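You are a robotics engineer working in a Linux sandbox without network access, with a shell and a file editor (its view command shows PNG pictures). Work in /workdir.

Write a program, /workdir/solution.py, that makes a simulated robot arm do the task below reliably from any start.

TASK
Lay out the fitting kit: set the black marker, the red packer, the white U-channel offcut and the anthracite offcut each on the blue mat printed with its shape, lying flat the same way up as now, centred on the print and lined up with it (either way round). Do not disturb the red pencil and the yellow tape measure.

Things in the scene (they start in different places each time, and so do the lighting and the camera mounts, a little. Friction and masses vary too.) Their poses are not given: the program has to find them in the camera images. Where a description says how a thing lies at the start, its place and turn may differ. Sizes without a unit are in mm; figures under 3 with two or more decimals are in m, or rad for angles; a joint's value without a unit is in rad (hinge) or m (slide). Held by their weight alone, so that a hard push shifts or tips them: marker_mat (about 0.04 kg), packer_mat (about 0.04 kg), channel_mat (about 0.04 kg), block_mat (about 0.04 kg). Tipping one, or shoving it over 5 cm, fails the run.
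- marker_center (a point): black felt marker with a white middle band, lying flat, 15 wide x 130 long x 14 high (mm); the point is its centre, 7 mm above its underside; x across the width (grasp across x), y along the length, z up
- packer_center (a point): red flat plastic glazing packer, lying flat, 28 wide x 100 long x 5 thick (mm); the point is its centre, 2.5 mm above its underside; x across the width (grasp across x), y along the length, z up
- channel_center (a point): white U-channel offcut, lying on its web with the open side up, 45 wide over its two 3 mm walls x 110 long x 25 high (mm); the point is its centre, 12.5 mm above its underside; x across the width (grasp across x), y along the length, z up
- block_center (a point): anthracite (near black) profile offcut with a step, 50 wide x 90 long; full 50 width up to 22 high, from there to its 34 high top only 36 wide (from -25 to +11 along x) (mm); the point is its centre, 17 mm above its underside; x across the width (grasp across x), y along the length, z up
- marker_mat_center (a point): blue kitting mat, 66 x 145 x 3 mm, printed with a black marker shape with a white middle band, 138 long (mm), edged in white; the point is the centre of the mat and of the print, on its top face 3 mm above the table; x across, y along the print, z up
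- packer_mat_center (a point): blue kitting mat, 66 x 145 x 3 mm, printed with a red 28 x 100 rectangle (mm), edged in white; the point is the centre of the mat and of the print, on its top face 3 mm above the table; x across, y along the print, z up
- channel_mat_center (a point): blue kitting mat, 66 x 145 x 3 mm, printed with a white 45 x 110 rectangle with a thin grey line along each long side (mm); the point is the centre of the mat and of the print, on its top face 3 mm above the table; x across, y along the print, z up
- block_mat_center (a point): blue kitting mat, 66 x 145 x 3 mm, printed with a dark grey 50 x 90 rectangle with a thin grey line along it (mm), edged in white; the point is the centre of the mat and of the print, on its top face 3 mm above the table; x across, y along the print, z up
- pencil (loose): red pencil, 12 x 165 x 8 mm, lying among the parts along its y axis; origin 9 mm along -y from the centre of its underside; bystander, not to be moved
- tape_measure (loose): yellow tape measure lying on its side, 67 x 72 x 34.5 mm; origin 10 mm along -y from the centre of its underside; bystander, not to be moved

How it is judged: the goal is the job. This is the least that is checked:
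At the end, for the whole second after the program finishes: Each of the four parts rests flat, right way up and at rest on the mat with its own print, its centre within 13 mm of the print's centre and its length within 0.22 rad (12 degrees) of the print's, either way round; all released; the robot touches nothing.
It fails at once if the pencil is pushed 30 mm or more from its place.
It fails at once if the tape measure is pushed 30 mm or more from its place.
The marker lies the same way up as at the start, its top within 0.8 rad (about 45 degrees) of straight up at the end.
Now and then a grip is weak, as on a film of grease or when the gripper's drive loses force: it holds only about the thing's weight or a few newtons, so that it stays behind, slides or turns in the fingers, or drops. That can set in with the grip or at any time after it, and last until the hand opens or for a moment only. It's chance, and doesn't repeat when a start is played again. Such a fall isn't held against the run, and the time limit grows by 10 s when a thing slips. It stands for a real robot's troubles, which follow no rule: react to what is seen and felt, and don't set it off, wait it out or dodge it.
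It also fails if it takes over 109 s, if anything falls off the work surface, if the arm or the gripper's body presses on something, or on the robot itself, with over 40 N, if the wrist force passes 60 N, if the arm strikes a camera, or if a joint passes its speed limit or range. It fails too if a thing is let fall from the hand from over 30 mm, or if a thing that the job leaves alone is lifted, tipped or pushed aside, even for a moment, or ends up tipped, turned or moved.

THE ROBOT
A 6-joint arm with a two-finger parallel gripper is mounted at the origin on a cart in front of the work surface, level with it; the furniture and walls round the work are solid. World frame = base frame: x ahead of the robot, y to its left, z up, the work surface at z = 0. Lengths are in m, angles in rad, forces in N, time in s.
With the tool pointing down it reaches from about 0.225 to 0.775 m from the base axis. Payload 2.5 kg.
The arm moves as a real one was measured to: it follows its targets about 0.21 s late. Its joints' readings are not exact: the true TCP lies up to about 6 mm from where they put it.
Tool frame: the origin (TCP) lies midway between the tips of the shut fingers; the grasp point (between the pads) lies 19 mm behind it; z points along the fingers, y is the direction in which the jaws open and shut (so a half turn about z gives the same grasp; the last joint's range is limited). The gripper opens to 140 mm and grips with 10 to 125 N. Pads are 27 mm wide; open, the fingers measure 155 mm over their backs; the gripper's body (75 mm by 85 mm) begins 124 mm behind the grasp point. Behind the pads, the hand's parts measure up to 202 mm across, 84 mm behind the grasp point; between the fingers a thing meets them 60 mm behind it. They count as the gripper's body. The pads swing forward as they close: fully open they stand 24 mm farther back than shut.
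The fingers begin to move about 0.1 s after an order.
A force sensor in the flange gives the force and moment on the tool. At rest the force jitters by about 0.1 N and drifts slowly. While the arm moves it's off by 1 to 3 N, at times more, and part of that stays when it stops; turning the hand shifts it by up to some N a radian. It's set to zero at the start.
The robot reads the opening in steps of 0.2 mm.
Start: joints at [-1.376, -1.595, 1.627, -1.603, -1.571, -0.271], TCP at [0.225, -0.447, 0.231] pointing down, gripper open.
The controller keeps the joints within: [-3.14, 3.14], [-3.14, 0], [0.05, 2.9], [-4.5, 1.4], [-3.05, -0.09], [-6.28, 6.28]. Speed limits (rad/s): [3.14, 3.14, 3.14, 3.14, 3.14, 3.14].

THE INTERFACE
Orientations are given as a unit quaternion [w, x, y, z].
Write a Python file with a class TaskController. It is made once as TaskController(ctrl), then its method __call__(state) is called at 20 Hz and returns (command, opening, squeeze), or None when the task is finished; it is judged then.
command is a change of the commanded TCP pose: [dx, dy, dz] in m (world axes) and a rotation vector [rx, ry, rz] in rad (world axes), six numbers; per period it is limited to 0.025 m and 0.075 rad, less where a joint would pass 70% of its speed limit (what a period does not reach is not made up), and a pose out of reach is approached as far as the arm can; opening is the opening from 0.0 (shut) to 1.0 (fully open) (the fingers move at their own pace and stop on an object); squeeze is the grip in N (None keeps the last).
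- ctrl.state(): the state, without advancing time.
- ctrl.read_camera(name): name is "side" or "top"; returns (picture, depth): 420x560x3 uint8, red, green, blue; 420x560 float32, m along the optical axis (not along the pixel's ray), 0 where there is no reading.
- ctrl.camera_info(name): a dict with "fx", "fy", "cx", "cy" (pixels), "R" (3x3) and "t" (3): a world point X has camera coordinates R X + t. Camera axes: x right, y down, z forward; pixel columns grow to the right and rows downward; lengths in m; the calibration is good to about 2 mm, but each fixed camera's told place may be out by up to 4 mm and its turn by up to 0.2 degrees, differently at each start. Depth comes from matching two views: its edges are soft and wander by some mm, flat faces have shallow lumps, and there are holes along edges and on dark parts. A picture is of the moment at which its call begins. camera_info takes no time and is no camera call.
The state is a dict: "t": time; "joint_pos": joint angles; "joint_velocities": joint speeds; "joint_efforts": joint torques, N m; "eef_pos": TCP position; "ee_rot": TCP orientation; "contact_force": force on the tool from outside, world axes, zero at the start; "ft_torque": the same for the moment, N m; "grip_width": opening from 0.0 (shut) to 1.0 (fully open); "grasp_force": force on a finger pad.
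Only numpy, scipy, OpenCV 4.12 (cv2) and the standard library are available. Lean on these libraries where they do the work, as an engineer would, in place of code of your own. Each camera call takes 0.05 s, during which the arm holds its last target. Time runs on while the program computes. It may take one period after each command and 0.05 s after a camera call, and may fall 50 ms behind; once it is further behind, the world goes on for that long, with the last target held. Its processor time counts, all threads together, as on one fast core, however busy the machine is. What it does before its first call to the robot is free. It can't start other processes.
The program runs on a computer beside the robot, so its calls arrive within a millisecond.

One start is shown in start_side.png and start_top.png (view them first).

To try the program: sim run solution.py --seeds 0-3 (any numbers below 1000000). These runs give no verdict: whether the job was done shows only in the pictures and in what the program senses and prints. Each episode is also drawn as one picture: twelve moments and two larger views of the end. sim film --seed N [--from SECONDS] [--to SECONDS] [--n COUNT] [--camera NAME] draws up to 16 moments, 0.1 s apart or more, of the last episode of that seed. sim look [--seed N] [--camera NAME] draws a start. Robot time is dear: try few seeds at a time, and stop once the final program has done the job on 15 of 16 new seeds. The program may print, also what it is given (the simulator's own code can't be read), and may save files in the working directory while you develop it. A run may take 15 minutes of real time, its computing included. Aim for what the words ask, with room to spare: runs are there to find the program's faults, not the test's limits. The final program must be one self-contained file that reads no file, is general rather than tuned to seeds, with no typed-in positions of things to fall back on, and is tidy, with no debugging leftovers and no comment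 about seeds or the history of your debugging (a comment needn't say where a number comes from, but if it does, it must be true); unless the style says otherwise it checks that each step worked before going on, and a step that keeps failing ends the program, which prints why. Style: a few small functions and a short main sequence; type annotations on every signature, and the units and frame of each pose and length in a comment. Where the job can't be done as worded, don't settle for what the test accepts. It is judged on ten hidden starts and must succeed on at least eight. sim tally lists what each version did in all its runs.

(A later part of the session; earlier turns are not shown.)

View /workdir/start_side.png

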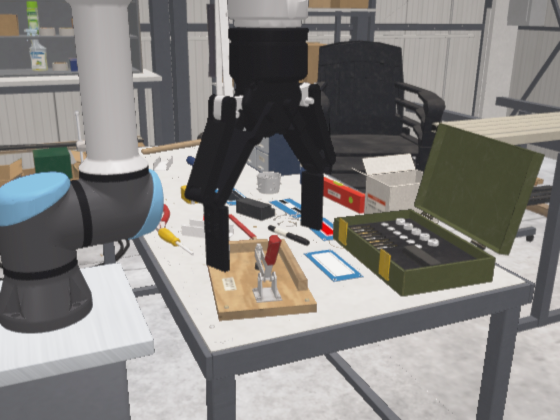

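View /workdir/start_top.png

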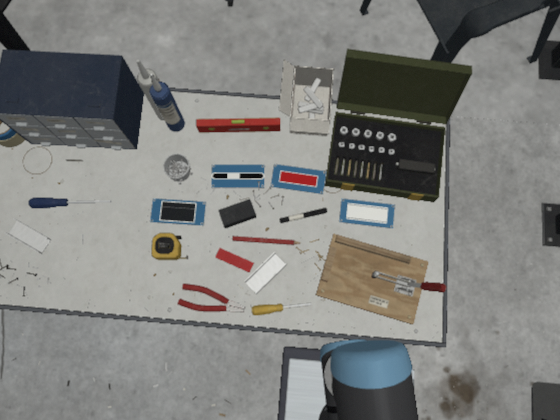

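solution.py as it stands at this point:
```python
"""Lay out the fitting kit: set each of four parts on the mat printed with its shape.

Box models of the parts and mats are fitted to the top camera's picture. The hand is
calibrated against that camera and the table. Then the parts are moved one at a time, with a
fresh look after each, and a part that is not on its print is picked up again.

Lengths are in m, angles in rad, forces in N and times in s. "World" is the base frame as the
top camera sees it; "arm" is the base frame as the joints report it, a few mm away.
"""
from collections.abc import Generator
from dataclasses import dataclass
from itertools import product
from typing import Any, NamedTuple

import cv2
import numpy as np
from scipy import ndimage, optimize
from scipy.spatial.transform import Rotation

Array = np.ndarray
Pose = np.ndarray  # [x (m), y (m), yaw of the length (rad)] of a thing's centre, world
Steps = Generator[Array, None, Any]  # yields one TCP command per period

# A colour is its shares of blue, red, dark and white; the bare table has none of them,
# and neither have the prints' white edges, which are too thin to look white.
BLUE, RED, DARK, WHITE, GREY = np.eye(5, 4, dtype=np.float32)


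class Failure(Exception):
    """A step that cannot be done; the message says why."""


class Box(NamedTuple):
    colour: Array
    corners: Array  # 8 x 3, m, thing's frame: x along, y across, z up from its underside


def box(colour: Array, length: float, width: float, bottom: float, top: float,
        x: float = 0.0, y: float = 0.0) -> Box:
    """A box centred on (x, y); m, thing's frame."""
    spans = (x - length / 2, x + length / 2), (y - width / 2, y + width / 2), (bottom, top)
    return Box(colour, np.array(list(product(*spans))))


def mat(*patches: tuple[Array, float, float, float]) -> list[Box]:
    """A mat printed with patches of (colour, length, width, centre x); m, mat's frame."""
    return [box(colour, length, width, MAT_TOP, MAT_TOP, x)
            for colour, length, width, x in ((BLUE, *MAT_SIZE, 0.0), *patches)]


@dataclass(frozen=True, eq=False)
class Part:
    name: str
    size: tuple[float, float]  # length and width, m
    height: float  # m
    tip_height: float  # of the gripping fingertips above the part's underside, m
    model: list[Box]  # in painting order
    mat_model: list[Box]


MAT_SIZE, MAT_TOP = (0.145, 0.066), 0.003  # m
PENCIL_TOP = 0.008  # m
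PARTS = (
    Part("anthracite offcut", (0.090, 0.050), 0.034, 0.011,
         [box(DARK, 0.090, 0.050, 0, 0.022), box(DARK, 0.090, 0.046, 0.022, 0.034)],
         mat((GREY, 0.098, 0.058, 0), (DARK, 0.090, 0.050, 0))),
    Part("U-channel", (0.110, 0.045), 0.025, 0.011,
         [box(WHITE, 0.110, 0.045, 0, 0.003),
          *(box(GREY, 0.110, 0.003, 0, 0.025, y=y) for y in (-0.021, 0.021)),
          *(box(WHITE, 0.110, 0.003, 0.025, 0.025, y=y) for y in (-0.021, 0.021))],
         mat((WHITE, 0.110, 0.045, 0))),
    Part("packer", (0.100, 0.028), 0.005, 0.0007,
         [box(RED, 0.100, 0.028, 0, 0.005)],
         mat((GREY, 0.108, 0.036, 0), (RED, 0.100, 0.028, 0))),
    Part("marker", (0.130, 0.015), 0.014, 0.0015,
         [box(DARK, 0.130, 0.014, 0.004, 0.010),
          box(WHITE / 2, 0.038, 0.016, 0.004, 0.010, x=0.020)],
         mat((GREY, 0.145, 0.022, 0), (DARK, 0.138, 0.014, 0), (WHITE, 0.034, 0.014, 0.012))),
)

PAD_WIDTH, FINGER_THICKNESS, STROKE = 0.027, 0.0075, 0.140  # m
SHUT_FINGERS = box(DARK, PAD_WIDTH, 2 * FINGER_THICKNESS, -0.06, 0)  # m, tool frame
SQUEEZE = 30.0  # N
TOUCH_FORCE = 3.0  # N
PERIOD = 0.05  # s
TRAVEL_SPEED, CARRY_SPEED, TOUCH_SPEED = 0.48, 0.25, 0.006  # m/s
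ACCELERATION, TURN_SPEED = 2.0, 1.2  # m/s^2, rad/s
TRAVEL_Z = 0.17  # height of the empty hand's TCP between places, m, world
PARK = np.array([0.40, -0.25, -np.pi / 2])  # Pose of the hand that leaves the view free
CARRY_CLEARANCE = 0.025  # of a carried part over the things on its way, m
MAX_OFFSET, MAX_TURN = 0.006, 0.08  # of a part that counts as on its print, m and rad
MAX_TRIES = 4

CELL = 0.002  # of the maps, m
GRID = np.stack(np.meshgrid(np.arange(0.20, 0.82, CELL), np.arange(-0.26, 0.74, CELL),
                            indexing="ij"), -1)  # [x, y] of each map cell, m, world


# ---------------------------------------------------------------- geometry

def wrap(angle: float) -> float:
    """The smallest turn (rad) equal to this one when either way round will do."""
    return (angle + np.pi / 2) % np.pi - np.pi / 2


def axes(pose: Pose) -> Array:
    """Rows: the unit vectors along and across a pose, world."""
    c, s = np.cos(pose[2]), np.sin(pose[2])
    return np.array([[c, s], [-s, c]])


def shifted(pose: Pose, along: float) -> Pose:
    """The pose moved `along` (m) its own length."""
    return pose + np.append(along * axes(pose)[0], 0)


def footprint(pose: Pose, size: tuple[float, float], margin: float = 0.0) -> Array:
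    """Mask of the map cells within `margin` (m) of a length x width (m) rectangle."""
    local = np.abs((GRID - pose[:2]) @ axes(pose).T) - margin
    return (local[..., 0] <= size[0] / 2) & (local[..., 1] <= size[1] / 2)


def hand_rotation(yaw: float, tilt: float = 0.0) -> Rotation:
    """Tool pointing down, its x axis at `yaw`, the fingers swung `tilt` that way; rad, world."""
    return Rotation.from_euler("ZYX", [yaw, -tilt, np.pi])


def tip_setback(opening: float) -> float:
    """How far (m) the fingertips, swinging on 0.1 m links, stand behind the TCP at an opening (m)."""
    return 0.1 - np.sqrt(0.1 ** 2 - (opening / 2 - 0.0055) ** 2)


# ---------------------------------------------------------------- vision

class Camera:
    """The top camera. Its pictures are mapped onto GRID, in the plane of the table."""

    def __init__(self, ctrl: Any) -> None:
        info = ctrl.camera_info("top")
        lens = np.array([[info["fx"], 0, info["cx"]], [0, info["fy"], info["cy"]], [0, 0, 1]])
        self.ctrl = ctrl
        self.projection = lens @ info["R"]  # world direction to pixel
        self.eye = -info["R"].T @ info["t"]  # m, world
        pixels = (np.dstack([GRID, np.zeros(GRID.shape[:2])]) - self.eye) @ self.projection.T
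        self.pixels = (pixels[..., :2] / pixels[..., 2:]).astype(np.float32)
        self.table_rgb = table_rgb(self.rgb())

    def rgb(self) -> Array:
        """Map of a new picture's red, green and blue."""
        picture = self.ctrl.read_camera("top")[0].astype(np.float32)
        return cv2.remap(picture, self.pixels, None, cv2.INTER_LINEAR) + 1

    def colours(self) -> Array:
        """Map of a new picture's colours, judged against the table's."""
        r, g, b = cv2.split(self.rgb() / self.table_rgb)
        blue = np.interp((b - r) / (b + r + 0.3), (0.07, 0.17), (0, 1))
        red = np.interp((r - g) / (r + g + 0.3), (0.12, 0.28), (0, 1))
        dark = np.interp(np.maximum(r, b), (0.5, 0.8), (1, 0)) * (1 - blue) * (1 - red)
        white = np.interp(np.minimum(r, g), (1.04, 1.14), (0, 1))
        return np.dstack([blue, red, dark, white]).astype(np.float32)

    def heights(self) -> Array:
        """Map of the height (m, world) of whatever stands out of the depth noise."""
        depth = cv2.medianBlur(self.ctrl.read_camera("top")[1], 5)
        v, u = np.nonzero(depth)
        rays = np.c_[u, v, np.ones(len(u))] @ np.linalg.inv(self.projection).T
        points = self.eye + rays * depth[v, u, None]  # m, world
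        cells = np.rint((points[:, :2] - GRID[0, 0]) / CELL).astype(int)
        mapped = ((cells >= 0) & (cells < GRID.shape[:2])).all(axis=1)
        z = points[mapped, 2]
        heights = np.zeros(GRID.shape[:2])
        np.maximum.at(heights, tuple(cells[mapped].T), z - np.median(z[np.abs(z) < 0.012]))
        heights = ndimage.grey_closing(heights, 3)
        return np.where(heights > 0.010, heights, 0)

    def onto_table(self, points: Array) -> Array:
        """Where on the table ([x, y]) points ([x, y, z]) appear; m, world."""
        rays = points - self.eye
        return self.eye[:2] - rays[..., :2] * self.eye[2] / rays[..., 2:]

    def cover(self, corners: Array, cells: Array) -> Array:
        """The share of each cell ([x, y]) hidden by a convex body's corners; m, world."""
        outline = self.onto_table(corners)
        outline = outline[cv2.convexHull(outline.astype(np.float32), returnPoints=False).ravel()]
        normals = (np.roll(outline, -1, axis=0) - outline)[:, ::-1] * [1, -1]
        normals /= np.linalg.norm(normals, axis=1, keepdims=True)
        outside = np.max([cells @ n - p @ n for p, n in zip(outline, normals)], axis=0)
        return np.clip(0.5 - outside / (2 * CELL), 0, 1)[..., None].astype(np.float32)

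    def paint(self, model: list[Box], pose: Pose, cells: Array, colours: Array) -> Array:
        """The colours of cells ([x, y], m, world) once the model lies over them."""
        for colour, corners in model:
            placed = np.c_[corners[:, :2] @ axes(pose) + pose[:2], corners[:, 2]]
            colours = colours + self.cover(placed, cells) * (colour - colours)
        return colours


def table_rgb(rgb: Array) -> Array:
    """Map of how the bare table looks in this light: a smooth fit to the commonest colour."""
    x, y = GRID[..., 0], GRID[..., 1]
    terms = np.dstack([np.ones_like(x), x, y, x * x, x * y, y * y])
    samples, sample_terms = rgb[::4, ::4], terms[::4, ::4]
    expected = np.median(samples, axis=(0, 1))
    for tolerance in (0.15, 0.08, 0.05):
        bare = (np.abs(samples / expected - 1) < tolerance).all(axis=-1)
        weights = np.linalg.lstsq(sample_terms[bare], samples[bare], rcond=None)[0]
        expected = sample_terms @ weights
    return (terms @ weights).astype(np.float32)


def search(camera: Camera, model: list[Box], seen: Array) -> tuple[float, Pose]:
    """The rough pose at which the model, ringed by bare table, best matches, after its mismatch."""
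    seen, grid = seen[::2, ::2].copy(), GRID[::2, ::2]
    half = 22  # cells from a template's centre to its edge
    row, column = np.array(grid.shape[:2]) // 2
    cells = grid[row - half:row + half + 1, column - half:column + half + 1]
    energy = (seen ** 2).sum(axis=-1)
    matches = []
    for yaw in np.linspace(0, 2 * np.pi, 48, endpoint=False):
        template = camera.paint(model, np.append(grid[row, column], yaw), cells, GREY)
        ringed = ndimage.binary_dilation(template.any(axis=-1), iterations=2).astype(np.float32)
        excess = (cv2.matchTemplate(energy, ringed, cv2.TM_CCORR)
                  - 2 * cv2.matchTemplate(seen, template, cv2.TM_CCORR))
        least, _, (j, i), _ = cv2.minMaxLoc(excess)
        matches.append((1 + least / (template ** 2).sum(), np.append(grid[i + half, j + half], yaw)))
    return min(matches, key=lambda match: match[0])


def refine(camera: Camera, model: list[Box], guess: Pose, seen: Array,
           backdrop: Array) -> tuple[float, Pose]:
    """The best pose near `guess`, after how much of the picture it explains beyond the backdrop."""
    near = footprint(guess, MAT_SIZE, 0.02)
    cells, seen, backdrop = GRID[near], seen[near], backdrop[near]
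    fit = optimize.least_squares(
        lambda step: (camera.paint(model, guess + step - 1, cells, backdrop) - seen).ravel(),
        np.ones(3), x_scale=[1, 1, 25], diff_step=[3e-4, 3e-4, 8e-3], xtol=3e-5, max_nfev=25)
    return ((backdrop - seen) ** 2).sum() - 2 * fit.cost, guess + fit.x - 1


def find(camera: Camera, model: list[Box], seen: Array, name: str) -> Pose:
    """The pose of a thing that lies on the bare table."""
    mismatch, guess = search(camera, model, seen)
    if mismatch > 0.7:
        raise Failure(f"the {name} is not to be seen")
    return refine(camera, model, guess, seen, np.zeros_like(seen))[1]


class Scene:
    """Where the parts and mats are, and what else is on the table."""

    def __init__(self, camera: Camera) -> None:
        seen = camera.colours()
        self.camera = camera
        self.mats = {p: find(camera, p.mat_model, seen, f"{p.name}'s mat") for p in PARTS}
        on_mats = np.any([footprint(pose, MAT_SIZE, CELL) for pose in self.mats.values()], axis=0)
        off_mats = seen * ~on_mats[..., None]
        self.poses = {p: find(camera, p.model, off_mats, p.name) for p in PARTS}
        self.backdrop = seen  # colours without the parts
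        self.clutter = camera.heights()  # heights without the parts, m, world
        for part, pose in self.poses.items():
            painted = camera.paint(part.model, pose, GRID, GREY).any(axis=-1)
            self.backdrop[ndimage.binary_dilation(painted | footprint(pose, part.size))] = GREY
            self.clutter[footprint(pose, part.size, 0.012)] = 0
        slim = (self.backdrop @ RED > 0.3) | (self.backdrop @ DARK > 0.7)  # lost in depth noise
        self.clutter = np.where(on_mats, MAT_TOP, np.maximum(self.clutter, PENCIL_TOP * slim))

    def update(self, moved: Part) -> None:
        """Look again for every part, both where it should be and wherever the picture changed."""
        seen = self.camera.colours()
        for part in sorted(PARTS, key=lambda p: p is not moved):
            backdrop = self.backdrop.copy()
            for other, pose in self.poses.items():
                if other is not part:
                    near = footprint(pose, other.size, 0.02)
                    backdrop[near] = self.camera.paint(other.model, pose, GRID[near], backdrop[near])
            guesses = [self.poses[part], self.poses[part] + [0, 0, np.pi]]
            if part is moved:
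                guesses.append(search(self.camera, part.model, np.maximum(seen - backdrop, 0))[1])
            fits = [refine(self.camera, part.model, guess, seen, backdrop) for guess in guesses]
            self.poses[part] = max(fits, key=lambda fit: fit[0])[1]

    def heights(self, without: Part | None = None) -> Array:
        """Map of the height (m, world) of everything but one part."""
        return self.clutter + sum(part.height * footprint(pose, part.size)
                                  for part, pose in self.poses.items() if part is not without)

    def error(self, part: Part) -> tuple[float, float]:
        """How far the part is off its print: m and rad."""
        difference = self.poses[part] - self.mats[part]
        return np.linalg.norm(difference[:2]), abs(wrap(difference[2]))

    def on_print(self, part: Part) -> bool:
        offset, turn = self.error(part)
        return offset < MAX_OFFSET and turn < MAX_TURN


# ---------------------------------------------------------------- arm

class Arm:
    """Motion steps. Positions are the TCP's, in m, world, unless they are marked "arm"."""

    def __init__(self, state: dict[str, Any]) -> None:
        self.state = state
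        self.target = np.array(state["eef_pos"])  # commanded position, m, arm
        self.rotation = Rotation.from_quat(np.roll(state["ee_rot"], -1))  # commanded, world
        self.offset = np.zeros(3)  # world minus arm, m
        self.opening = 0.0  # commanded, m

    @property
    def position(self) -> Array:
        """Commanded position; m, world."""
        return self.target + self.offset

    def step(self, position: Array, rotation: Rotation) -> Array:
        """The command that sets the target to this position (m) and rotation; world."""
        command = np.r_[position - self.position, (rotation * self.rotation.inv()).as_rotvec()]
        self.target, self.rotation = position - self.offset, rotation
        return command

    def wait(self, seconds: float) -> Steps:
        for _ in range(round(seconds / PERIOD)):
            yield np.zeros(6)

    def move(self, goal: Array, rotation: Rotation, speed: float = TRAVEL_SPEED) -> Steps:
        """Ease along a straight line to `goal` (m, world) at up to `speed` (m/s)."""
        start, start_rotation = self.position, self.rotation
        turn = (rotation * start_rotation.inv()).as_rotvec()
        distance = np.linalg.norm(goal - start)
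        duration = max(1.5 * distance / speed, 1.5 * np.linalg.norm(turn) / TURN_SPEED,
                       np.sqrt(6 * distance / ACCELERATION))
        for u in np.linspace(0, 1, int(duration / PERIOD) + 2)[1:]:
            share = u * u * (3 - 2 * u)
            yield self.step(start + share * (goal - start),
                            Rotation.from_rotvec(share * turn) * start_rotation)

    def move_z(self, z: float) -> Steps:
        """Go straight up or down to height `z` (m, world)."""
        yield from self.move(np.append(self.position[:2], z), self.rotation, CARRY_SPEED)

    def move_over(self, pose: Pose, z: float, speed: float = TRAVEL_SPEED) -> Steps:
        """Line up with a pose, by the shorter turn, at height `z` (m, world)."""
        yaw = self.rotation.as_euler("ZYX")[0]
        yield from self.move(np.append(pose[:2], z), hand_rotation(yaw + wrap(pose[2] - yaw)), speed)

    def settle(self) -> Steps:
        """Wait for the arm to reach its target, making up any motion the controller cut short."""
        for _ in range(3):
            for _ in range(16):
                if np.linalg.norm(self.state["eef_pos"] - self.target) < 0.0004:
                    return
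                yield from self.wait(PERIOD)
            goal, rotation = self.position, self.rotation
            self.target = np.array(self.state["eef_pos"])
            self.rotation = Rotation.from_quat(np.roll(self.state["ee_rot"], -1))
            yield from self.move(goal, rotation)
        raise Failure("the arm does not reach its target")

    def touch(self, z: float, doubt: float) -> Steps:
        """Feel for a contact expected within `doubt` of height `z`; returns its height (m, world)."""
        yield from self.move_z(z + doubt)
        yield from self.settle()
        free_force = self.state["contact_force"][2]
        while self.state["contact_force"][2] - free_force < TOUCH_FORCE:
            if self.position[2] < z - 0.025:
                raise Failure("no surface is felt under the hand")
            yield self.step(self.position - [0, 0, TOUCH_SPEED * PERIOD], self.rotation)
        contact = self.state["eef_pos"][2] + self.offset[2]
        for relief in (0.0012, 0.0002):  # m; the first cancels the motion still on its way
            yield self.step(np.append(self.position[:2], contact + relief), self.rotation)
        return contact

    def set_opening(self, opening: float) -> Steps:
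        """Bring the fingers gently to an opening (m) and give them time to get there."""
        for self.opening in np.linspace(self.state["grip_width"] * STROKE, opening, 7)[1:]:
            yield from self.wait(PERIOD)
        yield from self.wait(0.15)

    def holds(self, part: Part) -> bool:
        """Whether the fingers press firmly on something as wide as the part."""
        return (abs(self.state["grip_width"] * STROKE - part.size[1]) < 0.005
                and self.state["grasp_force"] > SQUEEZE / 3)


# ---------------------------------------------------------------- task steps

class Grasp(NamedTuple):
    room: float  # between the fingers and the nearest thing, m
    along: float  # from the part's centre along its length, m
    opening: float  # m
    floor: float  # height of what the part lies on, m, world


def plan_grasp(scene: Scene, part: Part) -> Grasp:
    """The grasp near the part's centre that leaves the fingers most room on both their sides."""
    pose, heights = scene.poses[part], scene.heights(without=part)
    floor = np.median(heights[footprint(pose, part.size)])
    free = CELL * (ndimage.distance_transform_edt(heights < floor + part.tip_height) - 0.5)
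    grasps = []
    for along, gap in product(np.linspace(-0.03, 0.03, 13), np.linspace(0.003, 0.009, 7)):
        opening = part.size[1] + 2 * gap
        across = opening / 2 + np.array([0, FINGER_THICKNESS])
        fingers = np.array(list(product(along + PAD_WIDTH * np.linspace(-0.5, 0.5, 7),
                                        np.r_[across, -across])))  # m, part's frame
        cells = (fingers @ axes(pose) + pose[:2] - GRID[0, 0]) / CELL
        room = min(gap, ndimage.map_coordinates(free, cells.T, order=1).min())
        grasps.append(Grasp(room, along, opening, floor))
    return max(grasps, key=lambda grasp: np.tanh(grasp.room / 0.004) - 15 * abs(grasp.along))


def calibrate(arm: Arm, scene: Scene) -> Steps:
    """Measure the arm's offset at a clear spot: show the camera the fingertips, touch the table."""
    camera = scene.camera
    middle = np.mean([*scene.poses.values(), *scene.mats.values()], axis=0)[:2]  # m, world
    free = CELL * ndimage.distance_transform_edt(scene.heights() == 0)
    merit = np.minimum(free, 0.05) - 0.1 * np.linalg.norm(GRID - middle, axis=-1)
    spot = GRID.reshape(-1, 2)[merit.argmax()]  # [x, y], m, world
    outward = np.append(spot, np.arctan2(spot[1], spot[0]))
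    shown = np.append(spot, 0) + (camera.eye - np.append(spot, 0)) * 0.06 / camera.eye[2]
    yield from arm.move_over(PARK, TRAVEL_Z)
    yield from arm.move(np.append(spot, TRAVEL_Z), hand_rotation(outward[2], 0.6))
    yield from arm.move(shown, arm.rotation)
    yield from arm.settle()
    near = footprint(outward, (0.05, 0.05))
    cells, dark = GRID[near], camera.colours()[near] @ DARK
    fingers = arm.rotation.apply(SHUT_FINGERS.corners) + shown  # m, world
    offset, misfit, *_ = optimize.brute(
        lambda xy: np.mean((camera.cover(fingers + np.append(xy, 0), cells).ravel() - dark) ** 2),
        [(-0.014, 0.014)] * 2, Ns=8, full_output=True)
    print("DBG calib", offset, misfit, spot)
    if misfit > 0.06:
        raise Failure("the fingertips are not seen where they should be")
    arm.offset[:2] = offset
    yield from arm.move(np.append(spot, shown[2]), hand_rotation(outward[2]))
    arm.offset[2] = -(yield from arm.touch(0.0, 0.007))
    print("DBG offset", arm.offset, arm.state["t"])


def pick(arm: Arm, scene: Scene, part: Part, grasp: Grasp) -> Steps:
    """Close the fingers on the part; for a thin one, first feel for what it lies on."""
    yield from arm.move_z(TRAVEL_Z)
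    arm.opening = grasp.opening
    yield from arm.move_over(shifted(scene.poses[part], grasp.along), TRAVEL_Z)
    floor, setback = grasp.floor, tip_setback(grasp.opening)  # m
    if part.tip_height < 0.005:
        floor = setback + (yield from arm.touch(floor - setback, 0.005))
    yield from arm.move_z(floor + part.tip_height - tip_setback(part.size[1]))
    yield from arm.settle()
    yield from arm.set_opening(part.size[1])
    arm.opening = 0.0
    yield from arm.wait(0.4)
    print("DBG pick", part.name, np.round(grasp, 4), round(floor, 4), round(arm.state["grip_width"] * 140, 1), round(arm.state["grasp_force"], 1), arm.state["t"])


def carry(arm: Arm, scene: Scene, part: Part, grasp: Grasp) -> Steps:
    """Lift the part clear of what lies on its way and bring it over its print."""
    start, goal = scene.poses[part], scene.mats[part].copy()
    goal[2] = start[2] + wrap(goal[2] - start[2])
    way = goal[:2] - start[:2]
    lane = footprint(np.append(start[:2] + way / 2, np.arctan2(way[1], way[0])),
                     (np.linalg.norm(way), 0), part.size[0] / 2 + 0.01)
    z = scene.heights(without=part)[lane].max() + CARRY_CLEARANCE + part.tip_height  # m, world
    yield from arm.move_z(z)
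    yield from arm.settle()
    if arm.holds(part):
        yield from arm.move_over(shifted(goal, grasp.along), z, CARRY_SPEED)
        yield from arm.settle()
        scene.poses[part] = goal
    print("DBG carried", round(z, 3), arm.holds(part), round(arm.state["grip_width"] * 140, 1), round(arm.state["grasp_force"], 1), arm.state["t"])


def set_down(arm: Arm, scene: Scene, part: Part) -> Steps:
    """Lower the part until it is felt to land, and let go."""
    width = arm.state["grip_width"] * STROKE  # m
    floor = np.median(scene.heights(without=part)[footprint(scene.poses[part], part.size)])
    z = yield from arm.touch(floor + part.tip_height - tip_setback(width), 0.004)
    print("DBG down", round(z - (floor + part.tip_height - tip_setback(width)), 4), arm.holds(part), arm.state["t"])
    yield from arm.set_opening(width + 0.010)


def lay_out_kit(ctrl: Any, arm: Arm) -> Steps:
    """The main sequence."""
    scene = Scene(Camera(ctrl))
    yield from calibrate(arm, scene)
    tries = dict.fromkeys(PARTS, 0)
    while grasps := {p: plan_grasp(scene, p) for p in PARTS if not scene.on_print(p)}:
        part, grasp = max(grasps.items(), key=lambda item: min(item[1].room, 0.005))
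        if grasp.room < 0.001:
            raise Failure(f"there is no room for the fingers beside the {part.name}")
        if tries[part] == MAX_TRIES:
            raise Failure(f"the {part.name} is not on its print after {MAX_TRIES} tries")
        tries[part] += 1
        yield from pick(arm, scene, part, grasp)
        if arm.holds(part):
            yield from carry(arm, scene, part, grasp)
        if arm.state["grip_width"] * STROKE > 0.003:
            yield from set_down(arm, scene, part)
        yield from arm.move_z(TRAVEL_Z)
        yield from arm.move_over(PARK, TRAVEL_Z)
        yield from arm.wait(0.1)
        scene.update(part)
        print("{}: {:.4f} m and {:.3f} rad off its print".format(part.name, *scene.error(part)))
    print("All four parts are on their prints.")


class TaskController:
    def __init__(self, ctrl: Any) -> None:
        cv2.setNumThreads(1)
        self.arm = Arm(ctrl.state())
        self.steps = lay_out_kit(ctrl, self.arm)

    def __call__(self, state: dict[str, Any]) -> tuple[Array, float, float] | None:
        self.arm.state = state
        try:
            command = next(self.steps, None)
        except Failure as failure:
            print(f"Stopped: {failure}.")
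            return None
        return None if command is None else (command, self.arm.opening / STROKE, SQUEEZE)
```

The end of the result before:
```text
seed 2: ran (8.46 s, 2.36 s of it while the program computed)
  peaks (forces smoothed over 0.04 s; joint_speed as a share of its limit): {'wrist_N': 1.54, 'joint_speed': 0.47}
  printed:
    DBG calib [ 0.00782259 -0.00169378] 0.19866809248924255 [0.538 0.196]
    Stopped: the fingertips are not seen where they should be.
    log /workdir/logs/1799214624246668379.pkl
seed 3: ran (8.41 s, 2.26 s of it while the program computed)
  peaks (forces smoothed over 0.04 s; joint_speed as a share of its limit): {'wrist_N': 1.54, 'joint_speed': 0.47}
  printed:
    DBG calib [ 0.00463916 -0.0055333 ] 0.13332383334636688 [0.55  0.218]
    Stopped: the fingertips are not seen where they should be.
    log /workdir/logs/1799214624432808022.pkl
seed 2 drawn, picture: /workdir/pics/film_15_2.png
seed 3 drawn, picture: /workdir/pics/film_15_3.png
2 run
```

```bash
cd /workdir; cat > t2.py <<'E'
import pickle,glob,cv2,numpy as np
import solution as S
from scipy.spatial.transform import Rotation as Ro
ims=[]
for f in sorted(glob.glob('logs/*.pkl'))[-2:]:
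    d=pickle.load(open(f,'rb'));i=d['top_info'];st=d['log'][-1][0]
    pr=lambda P:(lambda C:C[...,:2]/C[...,2:]*i['fx']+[i['cx'],i['cy']])(P@i['R'].T+i['t'])
    u,v=pr(st['eef_pos']).astype(int)
    im=cv2.resize(d['top'][3][0][v-35:v+45,u-40:u+40,::-1],None,fx=10,fy=10,interpolation=cv2.INTER_NEAREST)
    for p in pr(Ro.from_quat(np.roll(st['ee_rot'],-1)).apply(S.SHUT_FINGERS.corners)+st['eef_pos']):
        cv2.circle(im,tuple(((p-[u-40,v-35]+.5)*10).astype(int).tolist()),3,(0,255,255),-1)
    ims.append(im)
cv2.imwrite('m0.png',np.hstack(ims))
E
python3 t2.py
```

View /workdir/m0.png

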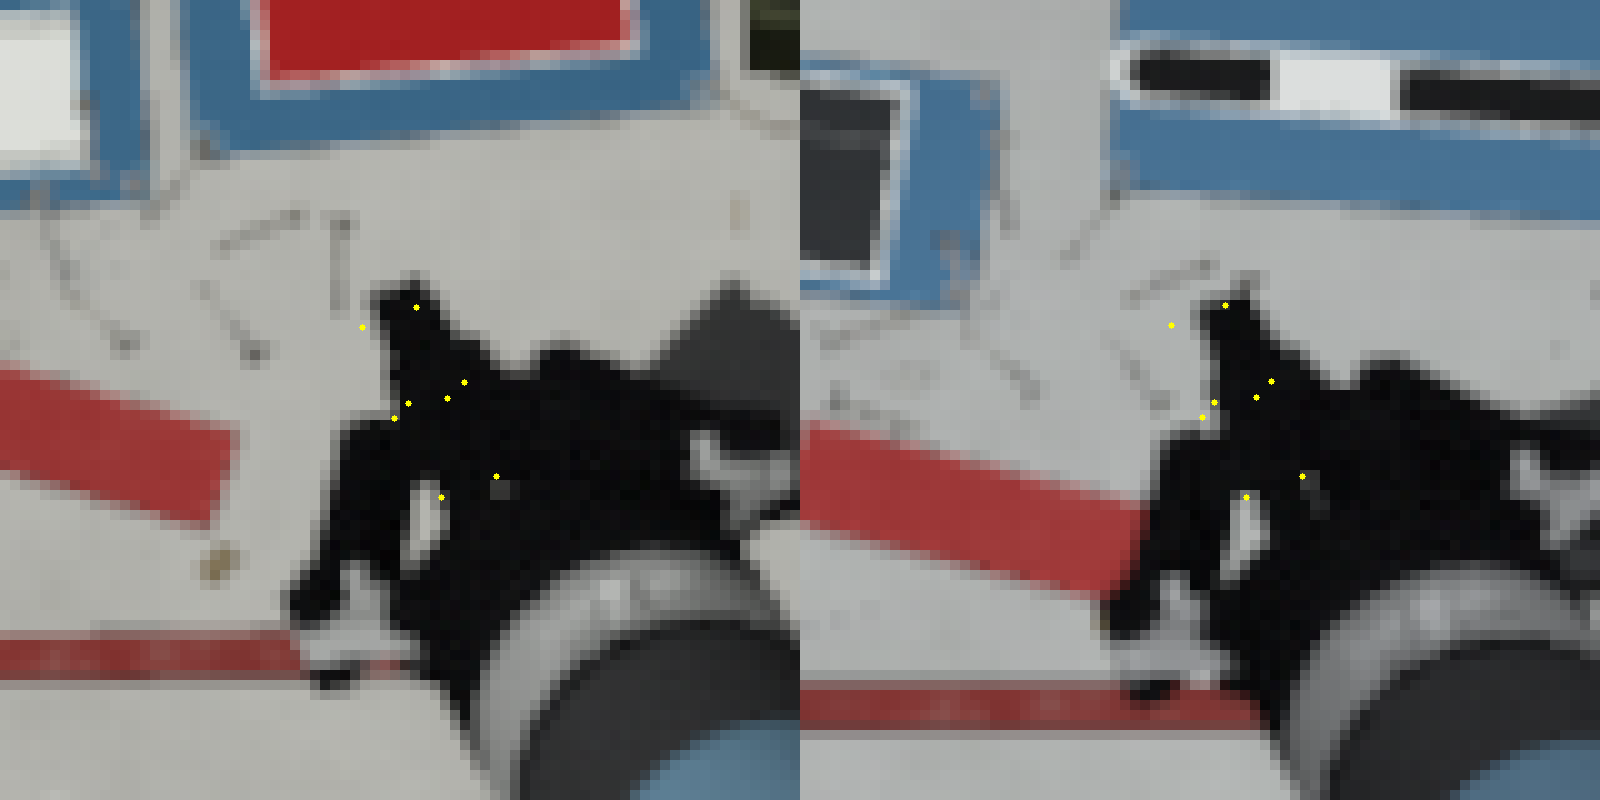

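```bash
cd /workdir; python3 - <<'E'
s=open('solution.py').read()
a=s.index("def calibrate(");b=s.index("def pick(")
s=s[:a]+'''def clear_spot(scene: Scene) -> Array:
    """A point ([x, y, z], m, world) of bare table amid the parts and mats."""
    middle = np.mean([*scene.poses.values(), *scene.mats.values()], axis=0)[:2]
    free = CELL * ndimage.distance_transform_edt(scene.heights() == 0)
    merit = np.minimum(free, 0.04) - 0.05 * np.linalg.norm(GRID - middle, axis=-1)
    return np.append(GRID.reshape(-1, 2)[merit.argmax()], 0)


def fingertip_offset(camera: Camera, tcp: Array, rotation: Rotation) -> Array:
    """How far ([x, y]) the shut, tilted fingers are seen from where `tcp` puts them; m, world."""
    fingers = rotation.apply(SHUT_FINGERS.corners) + tcp
    tip_edge = camera.onto_table(rotation.apply([-PAD_WIDTH / 2, 0, 0]) + tcp)
    cells = GRID[np.linalg.norm(GRID - tip_edge, axis=-1) < 0.02]
    expected, dark = camera.cover(fingers, cells).ravel(), camera.colours() @ DARK
    shift, misfit, *_ = optimize.brute(
        lambda xy: np.mean((sample(dark, cells + xy) - expected) ** 2),
        [(-0.018, 0.018)] * 2, Ns=13, full_output=True)
    print("DBG calib", shift, misfit, tcp)
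    if misfit > 0.05:
        raise Failure("the fingertips are not seen where they should be")
    return shift * (1 - tcp[2] / camera.eye[2])


def calibrate(arm: Arm, scene: Scene) -> Steps:
    """Measure the arm's offset at a clear spot: show the camera the fingertips, touch the table."""
    spot, eye = clear_spot(scene), scene.camera.eye  # m, world
    shown = spot + (eye - spot) * 0.06 / eye[2]  # m, world; on the line of sight to the spot
    yaw = np.arctan2(spot[1], spot[0]) - np.pi / 2  # tilts the hand out from under the forearm
    yield from arm.move(np.append(shown[:2], TRAVEL_Z), hand_rotation(yaw, -0.65))
    yield from arm.move(shown, arm.rotation)
    yield from arm.settle()
    arm.offset[:2] = fingertip_offset(scene.camera, arm.state["eef_pos"], arm.rotation)
    yield from arm.move(np.append(spot[:2], shown[2]), hand_rotation(yaw))
    arm.offset[2] = -(yield from arm.touch(0.0, 0.007))
    print("DBG offset", arm.offset, arm.state["t"])


'''+s[b:]
s=s.replace('''def hand_rotation(''','''def sample(values: Array, points: Array) -> Array:
    """A map's values at points ([x, y], m, world)."""
    return ndimage.map_coordinates(values, (points - GRID[0, 0]).T / CELL, order=1)


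def hand_rotation(''')
s=s.replace('''        cells = (fingers @ axes(pose) + pose[:2] - GRID[0, 0]) / CELL
        room = min(gap, ndimage.map_coordinates(free, cells.T, order=1).min())
''','''        room = min(gap, sample(free, fingers @ axes(pose) + pose[:2]).min())
''')
open('solution.py','w').write(s)
E
cat solution.py logtail.py > dev.py; sim run dev.py --seeds 2-3
```

```text
seed 2: ran (62.13 s, 3.88 s of it while the program computed)
  peaks (forces smoothed over 0.04 s; joint_speed as a share of its limit): {'wrist_N': 21.03, 'joint_speed': 0.45}
  printed:
    DBG calib [ 0.009675  -0.0030375] 0.0026173475198447704 [0.50082802 0.20154107 0.06034032]
    DBG offset [ 0.00926674 -0.00290933  0.00223678] 9.425
    DBG pick anthracite offcut [0.009 0.    0.068 0.   ] 0.0 48.4 30.2 13.325
    DBG carried 0.071 True 48.4 29.8 16.275
    DBG down 0.0003 True 18.075
    anthracite offcut: 0.0026 m and 0.006 rad off its print
    DBG pick U-channel [0.009 0.    0.063 0.   ] 0.0 43.4 30.4 25.0083
    DBG carried 0.044 True 43.4 30.0 27.6083
    DBG down 0.0003 True 29.2583
    U-channel: 0.0017 m and 0.013 rad off its print
    DBG pick packer [0.009 0.    0.046 0.   ] 0.0002 25.7 30.3 38.8667
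    DBG carried 0.058 True 25.7 30.1 41.2167
    DBG down 0.0004 True 43.0167
    packer: 0.0005 m and 0.009 rad off its print
    DBG pick marker [0.009 0.    0.033 0.   ] 0.0 11.7 30.7 51.7417
    DBG carried 0.06 True 11.7 30.5 54.8417
    DBG down 0.0004 True 56.5917
    marker: 0.0020 m and 0.008 rad off its print
    All four parts are on their prints.
    log /workdir/logs/1799215127447768456.pkl
seed 3: ran (62.58 s, 4.18 s of it while the program computed)
  peaks (forces smoothed over 0.04 s; joint_speed as a share of its limit): {'wrist_N': 21.28, 'joint_speed': 0.47}
  printed:
    DBG calib [ 0.006525 -0.007275] 0.002013360382989049 [0.53399537 0.22450579 0.06031963]
    DBG offset [ 0.00624886 -0.00696711  0.00220922] 9.6833
    DBG pick anthracite offcut [0.009 0.    0.068 0.   ] 0.0 48.4 31.4 13.6333
    DBG carried 0.041 True 48.3 30.3 16.4333
    DBG down 0.0009 True 17.9333
    anthracite offcut: 0.0032 m and 0.004 rad off its print
    DBG pick U-channel [0.009 0.    0.063 0.   ] 0.0 43.4 30.6 26.1667
    DBG carried 0.086 True 43.4 30.2 29.9667
    DBG down 0.0002 True 31.8667
    U-channel: 0.0032 m and 0.011 rad off its print
    DBG pick packer [0.009 0.    0.046 0.   ] 0.0002 25.7 30.3 40.3333
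    DBG carried 0.034 True 24.9 33.3 42.6333
    DBG down 0.0032 True 43.8333
    packer: 0.0013 m and 0.011 rad off its print
    DBG pick marker [0.009 0.    0.033 0.   ] 0.0 11.7 30.7 53.2333
    DBG carried 0.041 True 11.7 30.5 55.9333
    DBG down 0.0003 True 57.6833
    marker: 0.0015 m and 0.012 rad off its print
    All four parts are on their prints.
    log /workdir/logs/1799215128205877398.pkl
seed 2 drawn, picture: /workdir/pics/film_17_2.png
seed 3 drawn, picture: /workdir/pics/film_17_3.png
2 run
```

View /workdir/pics/film_17_3.png

```bash
cd /workdir; cat > pl.py <<'E'
import pickle,sys,numpy as np
d=pickle.load(open(sys.argv[1],'rb'));a,b=map(float,sys.argv[2:4]);k=int(sys.argv[4]) if len(sys.argv)>4 else 1
for st,p,o in [l for l in d['log'] if a<=l[0]['t']<=b][::k]:
    print(round(st['t'],2),(st['eef_pos']*1e3).round(1),st['contact_force'].round(1),'o',round(o*1e3,1),'w',round(st['grip_width']*140,1),'g',round(st['grasp_force'],1))
E
python3 pl.py logs/1799215128205877398.pkl 39.2 44.5 2; echo; python3 pl.py logs/1799215128205877398.pkl 52 53.5;echo; python3 pl.py logs/1799215128205877398.pkl 57.5 58.4
cat > ends.py <<'E'
import pickle,glob,cv2,numpy as np,sys
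ims=[]
for f in sorted(glob.glob('logs/*.pkl'))[-int(sys.argv[1]):][:8]:
    d=pickle.load(open(f,'rb'))
    im=np.hstack([cv2.resize(d['top'][k][0][120:320,120:450,::-1],None,fx=1.5,fy=1.5,interpolation=cv2.INTER_CUBIC) for k in (0,-1)])
    cv2.putText(im,f[-10:-4],(5,15),0,.6,(0,255,255),2);ims.append(im)
if len(ims)%2: ims.append(ims[0]*0)
cv2.imwrite('m0.png',np.vstack([np.hstack(ims[j:j+2]) for j in range(0,len(ims),2)]))
E
```

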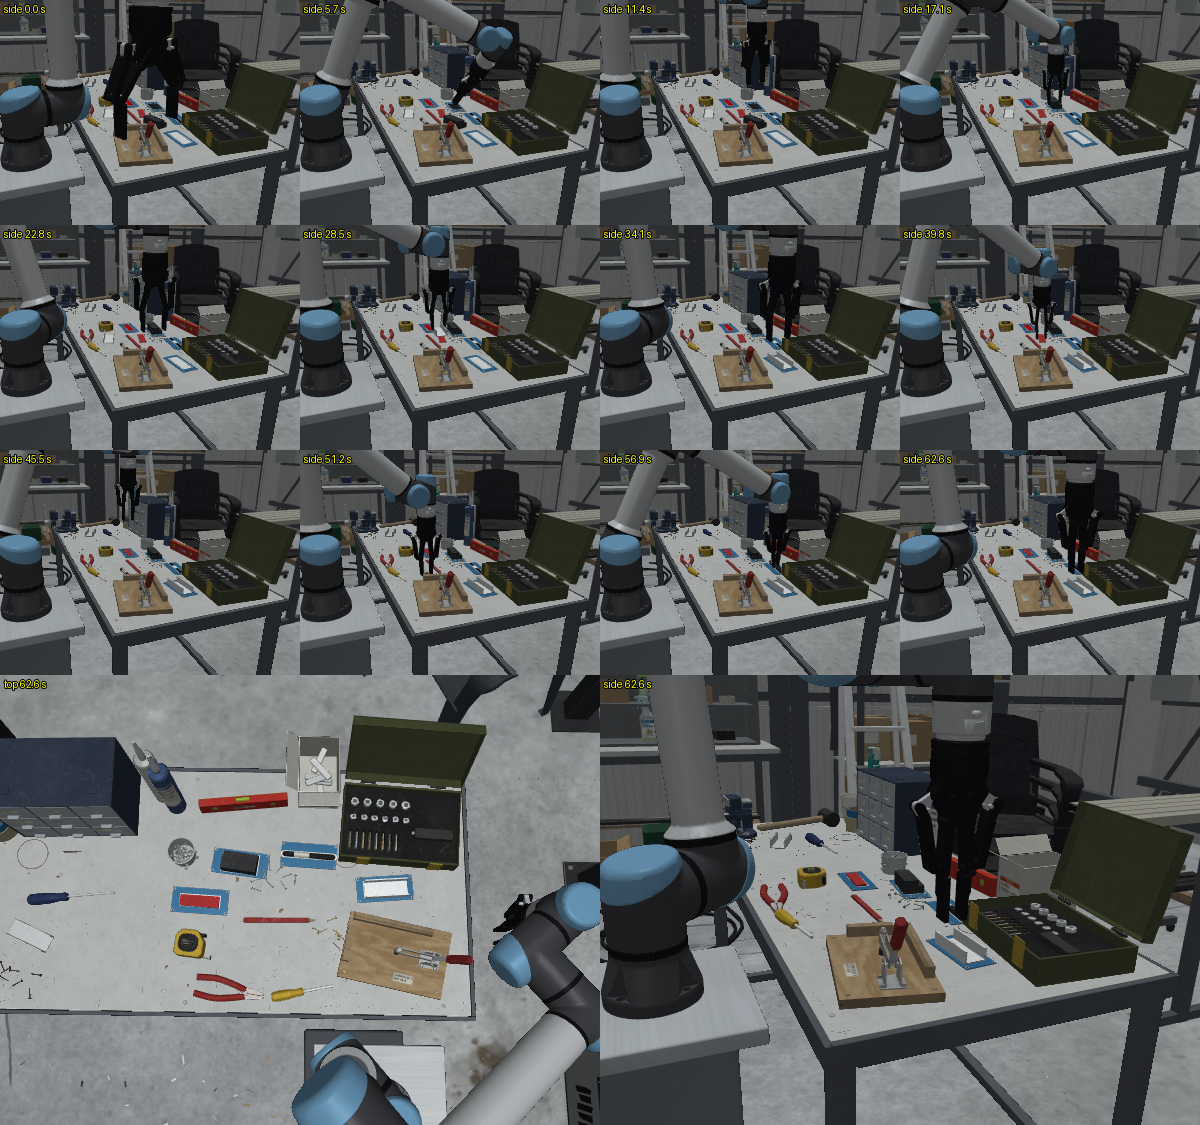

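```text
39.23 [499.8 289.2  -3.4] [ 0.6 -1.2  0.1] o 46.0 w 45.9 g 0.0
39.33 [499.9 289.2  -2.7] [ 0.8 -1.3  0.2] o 46.0 w 45.9 g 0.0
39.43 [499.9 289.2  -2.2] [ 0.9 -1.6  0.1] o 46.0 w 45.9 g 0.0
39.53 [499.9 289.3  -1.9] [ 0.5 -1.1  0. ] o 40.0 w 45.9 g 0.0
39.63 [499.9 289.3  -1.7] [ 0.9 -1.4  0.1] o 34.0 w 43.1 g 0.0
39.73 [499.9 289.2  -1.7] [ 0.5 -1.1  0.3] o 28.0 w 37.1 g 0.0
39.83 [499.9 289.2  -1.7] [ 0.6 -1.3 -0.1] o 28.0 w 31.1 g 0.0
39.93 [499.9 289.3  -1.7] [ 0.5 -1.3  0.1] o 0.0 w 28.1 g 0.0
40.03 [499.9 289.2  -1.7] [ 0.6 -1.3  0.5] o 0.0 w 28.1 g 0.1
40.13 [500.  289.3  -1.5] [ 0.7 -1.5  2.1] o 0.0 w 25.7 g 30.3
40.23 [500.  289.3  -1.5] [ 0.5 -1.3  2.3] o 0.0 w 25.7 g 30.3
40.33 [500.  289.3  -1.5] [ 0.8 -1.4  2.2] o 0.0 w 25.7 g 30.3
40.43 [499.9 289.3  -1.4] [ 0.7 -1.3 -0.8] o 0.0 w 25.7 g 30.1
40.53 [499.7 289.2   1.1] [ 0.2 -1.5 -1.4] o 0.0 w 25.7 g 30.1
40.63 [499.8 289.2   8.8] [ 0.  -1.4 -1.4] o 0.0 w 25.7 g 30.1
40.73 [500.  289.3  18.9] [ 1.2 -1.8 -0.1] o 0.0 w 25.7 g 30.1
40.83 [500.1 289.3  26. ] [ 0.8 -1.   0.5] o 0.0 w 25.7 g 30.1
40.93 [500.  289.3  29.3] [ 0.9 -1.1 -0.3] o 0.0 w 25.7 g 30.1
41.03 [499.9 289.3  30.6] [ 0.7 -1.5 -0.5] o 0.0 w 25.7 g 30.1
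41.13 [499.9 289.3  31.2] [ 0.7 -1.5 -0.6] o 0.0 w 25.7 g 30.1
41.23 [499.9 289.3  31.4] [ 0.8 -1.7 -0.7] o 0.0 w 25.7 g 30.1
41.33 [499.8 291.2  31.4] [ 1.1 -2.5 -0.2] o 0.0 w 27.9 g 1.7
41.43 [499.7 297.6  31.5] [ 0.  -3.9 -1.1] o 0.0 w 24.9 g 33.3
41.53 [499.5 309.4  31.5] [ 0.  -1.2 -0.8] o 0.0 w 24.9 g 33.3
41.63 [499.2 326.1  31.6] [ 0.2 -2.7 -0.7] o 0.0 w 24.9 g 33.3
41.73 [498.8 346.5  31.6] [ 0.4 -3.5 -1.9] o 0.0 w 24.9 g 33.3
41.83 [498.3 369.   31.7] [ 0.1 -3.3 -0.8] o 0.0 w 24.9 g 33.3
41.93 [497.6 391.9  31.7] [ 1.  -2.4  0.8] o 0.0 w 24.9 g 33.3
42.03 [496.9 413.5  31.7] [ 0.5 -0.8  0.1] o 0.0 w 24.9 g 33.3
42.13 [496.2 432.   31.6] [1.4 0.2 0.6] o 0.0 w 24.9 g 33.3
42.23 [495.6 445.7  31.5] [ 0.6 -0.1 -1.4] o 0.0 w 24.9 g 33.3
42.33 [495.1 453.3  31.5] [ 0.6 -0.6 -0.6] o 0.0 w 24.9 g 33.3
42.43 [494.9 456.7  31.4] [ 0.5 -1.  -0.4] o 0.0 w 24.9 g 33.3
42.53 [494.9 458.1  31.4] [ 0.8 -1.5  0. ] o 0.0 w 24.9 g 33.3
42.63 [494.9 458.6  31.5] [ 0.5 -1.2 -0.2] o 0.0 w 24.9 g 33.3
42.73 [494.9 458.8  31.3] [ 0.6 -1.4 -0.1] o 0.0 w 24.9 g 33.3
42.83 [495.  459.   28.6] [ 0.5 -1.5  0.3] o 0.0 w 24.9 g 33.3
42.93 [495.  459.   21.2] [ 0.5 -0.1  0.8] o 0.0 w 24.9 g 33.3
43.03 [494.8 458.9  13. ] [-0.2 -1.5 -0.9] o 0.0 w 24.9 g 33.3
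43.13 [494.8 458.9   8.4] [ 0.7 -1.3 -0.2] o 0.0 w 24.9 g 33.3
43.23 [494.8 458.9   6.5] [ 0.7 -1.   0.4] o 0.0 w 24.9 g 33.3
43.33 [494.8 458.9   5.7] [ 0.4 -1.2  0.4] o 0.0 w 24.9 g 33.3
43.43 [494.8 458.9   5.4] [ 0.4 -1.1  0. ] o 0.0 w 24.9 g 33.3
43.53 [494.9 458.9   5.2] [ 0.2 -0.9  0.7] o 0.0 w 24.9 g 33.4
43.63 [494.9 459.    4.9] [ 0.1 -1.5  1.9] o 0.0 w 24.9 g 33.5
43.73 [494.9 459.    4.5] [-0.8 -1.7  5.9] o 0.0 w 24.9 g 33.9
43.83 [495.1 459.1   4.5] [-0.2 -1.4  4.1] o 26.5 w 24.9 g 33.8
43.93 [495.  459.1   4.7] [ 0.5 -0.7  2. ] o 29.9 w 24.9 g 33.5
44.03 [494.9 459.    4.7] [ 0.4 -1.   0.1] o 33.2 w 28.2 g 0.0
44.13 [494.9 458.9   4.6] [ 0.  -1.2  0.1] o 34.9 w 31.6 g 0.0
44.23 [494.9 458.9   4.7] [ 0.1 -1.1  0.2] o 34.9 w 34.9 g 0.0
44.33 [494.9 458.9   4.7] [ 0.4 -1.1  0.2] o 34.9 w 34.9 g 0.0
44.43 [494.8 458.9   5.2] [ 0.6 -1.2 -0.4] o 34.9 w 34.9 g 0.0

52.03 [389.4 174.9  -2.8] [-5.9 -1.5 15.4] o 33.0 w 33.1 g 7.7
52.08 [389.2 174.9  -2.7] [-2.1 -1.4  5. ] o 33.0 w 33.1 g 2.6
52.13 [389.2 174.9  -2.6] [ 0.6 -0.7 -0.1] o 33.0 w 33.1 g 0.0
52.18 [389.2 174.9  -2.3] [ 0.3 -0.8  0.1] o 33.0 w 33.1 g 0.0
52.23 [389.2 174.9  -1.9] [ 0.3 -0.8 -0.2] o 33.0 w 33.1 g 0.0
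52.28 [389.2 174.9  -1.5] [ 0.7 -0.6 -0.1] o 33.0 w 33.1 g 0.0
52.33 [389.2 174.9  -1.2] [ 0.4 -0.6 -0.3] o 33.0 w 33.1 g 0.0
52.38 [389.2 174.9  -1. ] [ 0.4 -0.8 -0.2] o 30.1 w 33.1 g 0.0
52.43 [389.2 174.9  -0.9] [ 0.3 -0.7 -0.3] o 27.0 w 33.1 g 0.0
52.48 [389.2 174.9  -0.8] [ 0.3 -0.8 -0.3] o 24.0 w 33.1 g 0.0
52.53 [389.2 174.9  -0.8] [ 0.7 -0.8 -0.1] o 21.0 w 30.2 g 0.0
52.58 [389.2 174.9  -0.7] [ 0.5 -0.5 -0.1] o 18.0 w 27.2 g 0.0
52.63 [389.2 174.9  -0.7] [ 0.4 -0.7 -0.2] o 15.0 w 24.2 g 0.0
52.68 [389.2 174.9  -0.7] [ 0.3 -0.6 -0.2] o 15.0 w 21.2 g 0.0
52.73 [389.2 174.9  -0.7] [ 0.2 -0.6 -0.1] o 15.0 w 18.2 g 0.0
52.78 [389.2 174.9  -0.7] [ 0.2 -0.9 -0.3] o 15.0 w 15.2 g 0.1
52.83 [389.2 174.9  -0.7] [ 0.5 -0.8 -0.4] o 0.0 w 15.0 g 0.0
52.88 [389.2 174.9  -0.7] [ 0.3 -0.9 -0.1] o 0.0 w 15.0 g 0.0
52.93 [389.2 174.9  -0.7] [ 0.5 -0.9 -0.5] o 0.0 w 15.0 g 0.0
52.98 [389.4 174.9  -0.5] [ 0.6 -0.9  1.5] o 0.0 w 11.7 g 30.7
53.03 [389.4 174.9  -0.5] [ 0.5 -0.8  2. ] o 0.0 w 11.7 g 30.7
53.08 [389.4 174.9  -0.5] [ 0.4 -1.   2.2] o 0.0 w 11.7 g 30.7
53.13 [389.4 174.9  -0.5] [ 0.4 -0.9  2.3] o 0.0 w 11.7 g 30.7
53.18 [389.4 174.9  -0.5] [ 0.5 -0.7  2.1] o 0.0 w 11.7 g 30.7
53.23 [389.4 174.9  -0.5] [ 0.5 -0.9  2.2] o 0.0 w 11.7 g 30.7
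53.28 [389.4 174.9  -0.5] [ 0.7 -0.9  1.9] o 0.0 w 11.7 g 30.7
53.33 [389.2 174.9  -0.4] [ 0.5 -0.7 -0.5] o 0.0 w 11.7 g 30.5
53.38 [389.  174.9   0.4] [ 0.6 -1.  -1.4] o 0.0 w 11.7 g 30.5
53.43 [388.9 174.9   2.6] [ 0.8 -1.1 -1.4] o 0.0 w 11.7 g 30.5
53.48 [389.  174.9   6.5] [ 0.8 -1.  -1.9] o 0.0 w 11.7 g 30.5

57.53 [620.  181.5   2.6] [ 0.7 -1.2  0.2] o 0.0 w 11.7 g 30.6
57.58 [620.2 181.5   2.6] [-0.2 -0.9  5.7] o 0.0 w 11.9 g 31.0
57.63 [620.4 181.5   2.5] [-0.6 -1.3  8.2] o 0.0 w 11.9 g 31.3
57.68 [620.4 181.5   2.6] [ 0.8 -1.3  4.1] o 13.4 w 11.7 g 30.9
57.73 [620.3 181.5   2.6] [ 0.9 -1.2  1.2] o 15.0 w 11.7 g 30.6
57.78 [620.2 181.5   2.6] [ 0.7 -0.9  0.5] o 16.7 w 11.7 g 30.5
57.83 [620.1 181.4   2.6] [ 0.6 -1.  -0.1] o 18.4 w 13.4 g 4.3
57.88 [620.1 181.5   2.7] [ 0.7 -1.2  0.1] o 20.0 w 15.0 g 0.0
57.93 [620.1 181.5   2.7] [ 0.9 -1.2  0.2] o 21.7 w 16.7 g 0.0
57.98 [620.1 181.5   2.7] [ 0.7 -1.1  0. ] o 21.7 w 18.4 g 0.0
58.03 [620.1 181.5   2.8] [ 0.7 -1.   0.1] o 21.7 w 20.0 g 0.0
58.08 [620.1 181.5   2.8] [ 1.  -1.1  0.2] o 21.7 w 21.7 g 0.0
58.13 [620.1 181.4   2.8] [ 0.8 -1.3  0.3] o 21.7 w 21.7 g 0.0
58.18 [620.1 181.4   2.7] [ 0.6 -1.1  0.2] o 21.7 w 21.7 g 0.0
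58.23 [620.  181.4   2.9] [ 0.5 -1.1 -0. ] o 21.7 w 21.7 g 0.0
58.28 [620.  181.4   3.3] [ 0.6 -1.3 -0.6] o 21.7 w 21.7 g 0.0
58.33 [619.9 181.4   4.7] [ 0.7 -1.6 -0.8] o 21.7 w 21.7 g 0.0
58.38 [619.9 181.4   7.4] [ 0.4 -1.2 -1.1] o 21.7 w 21.7 g 0.0
```

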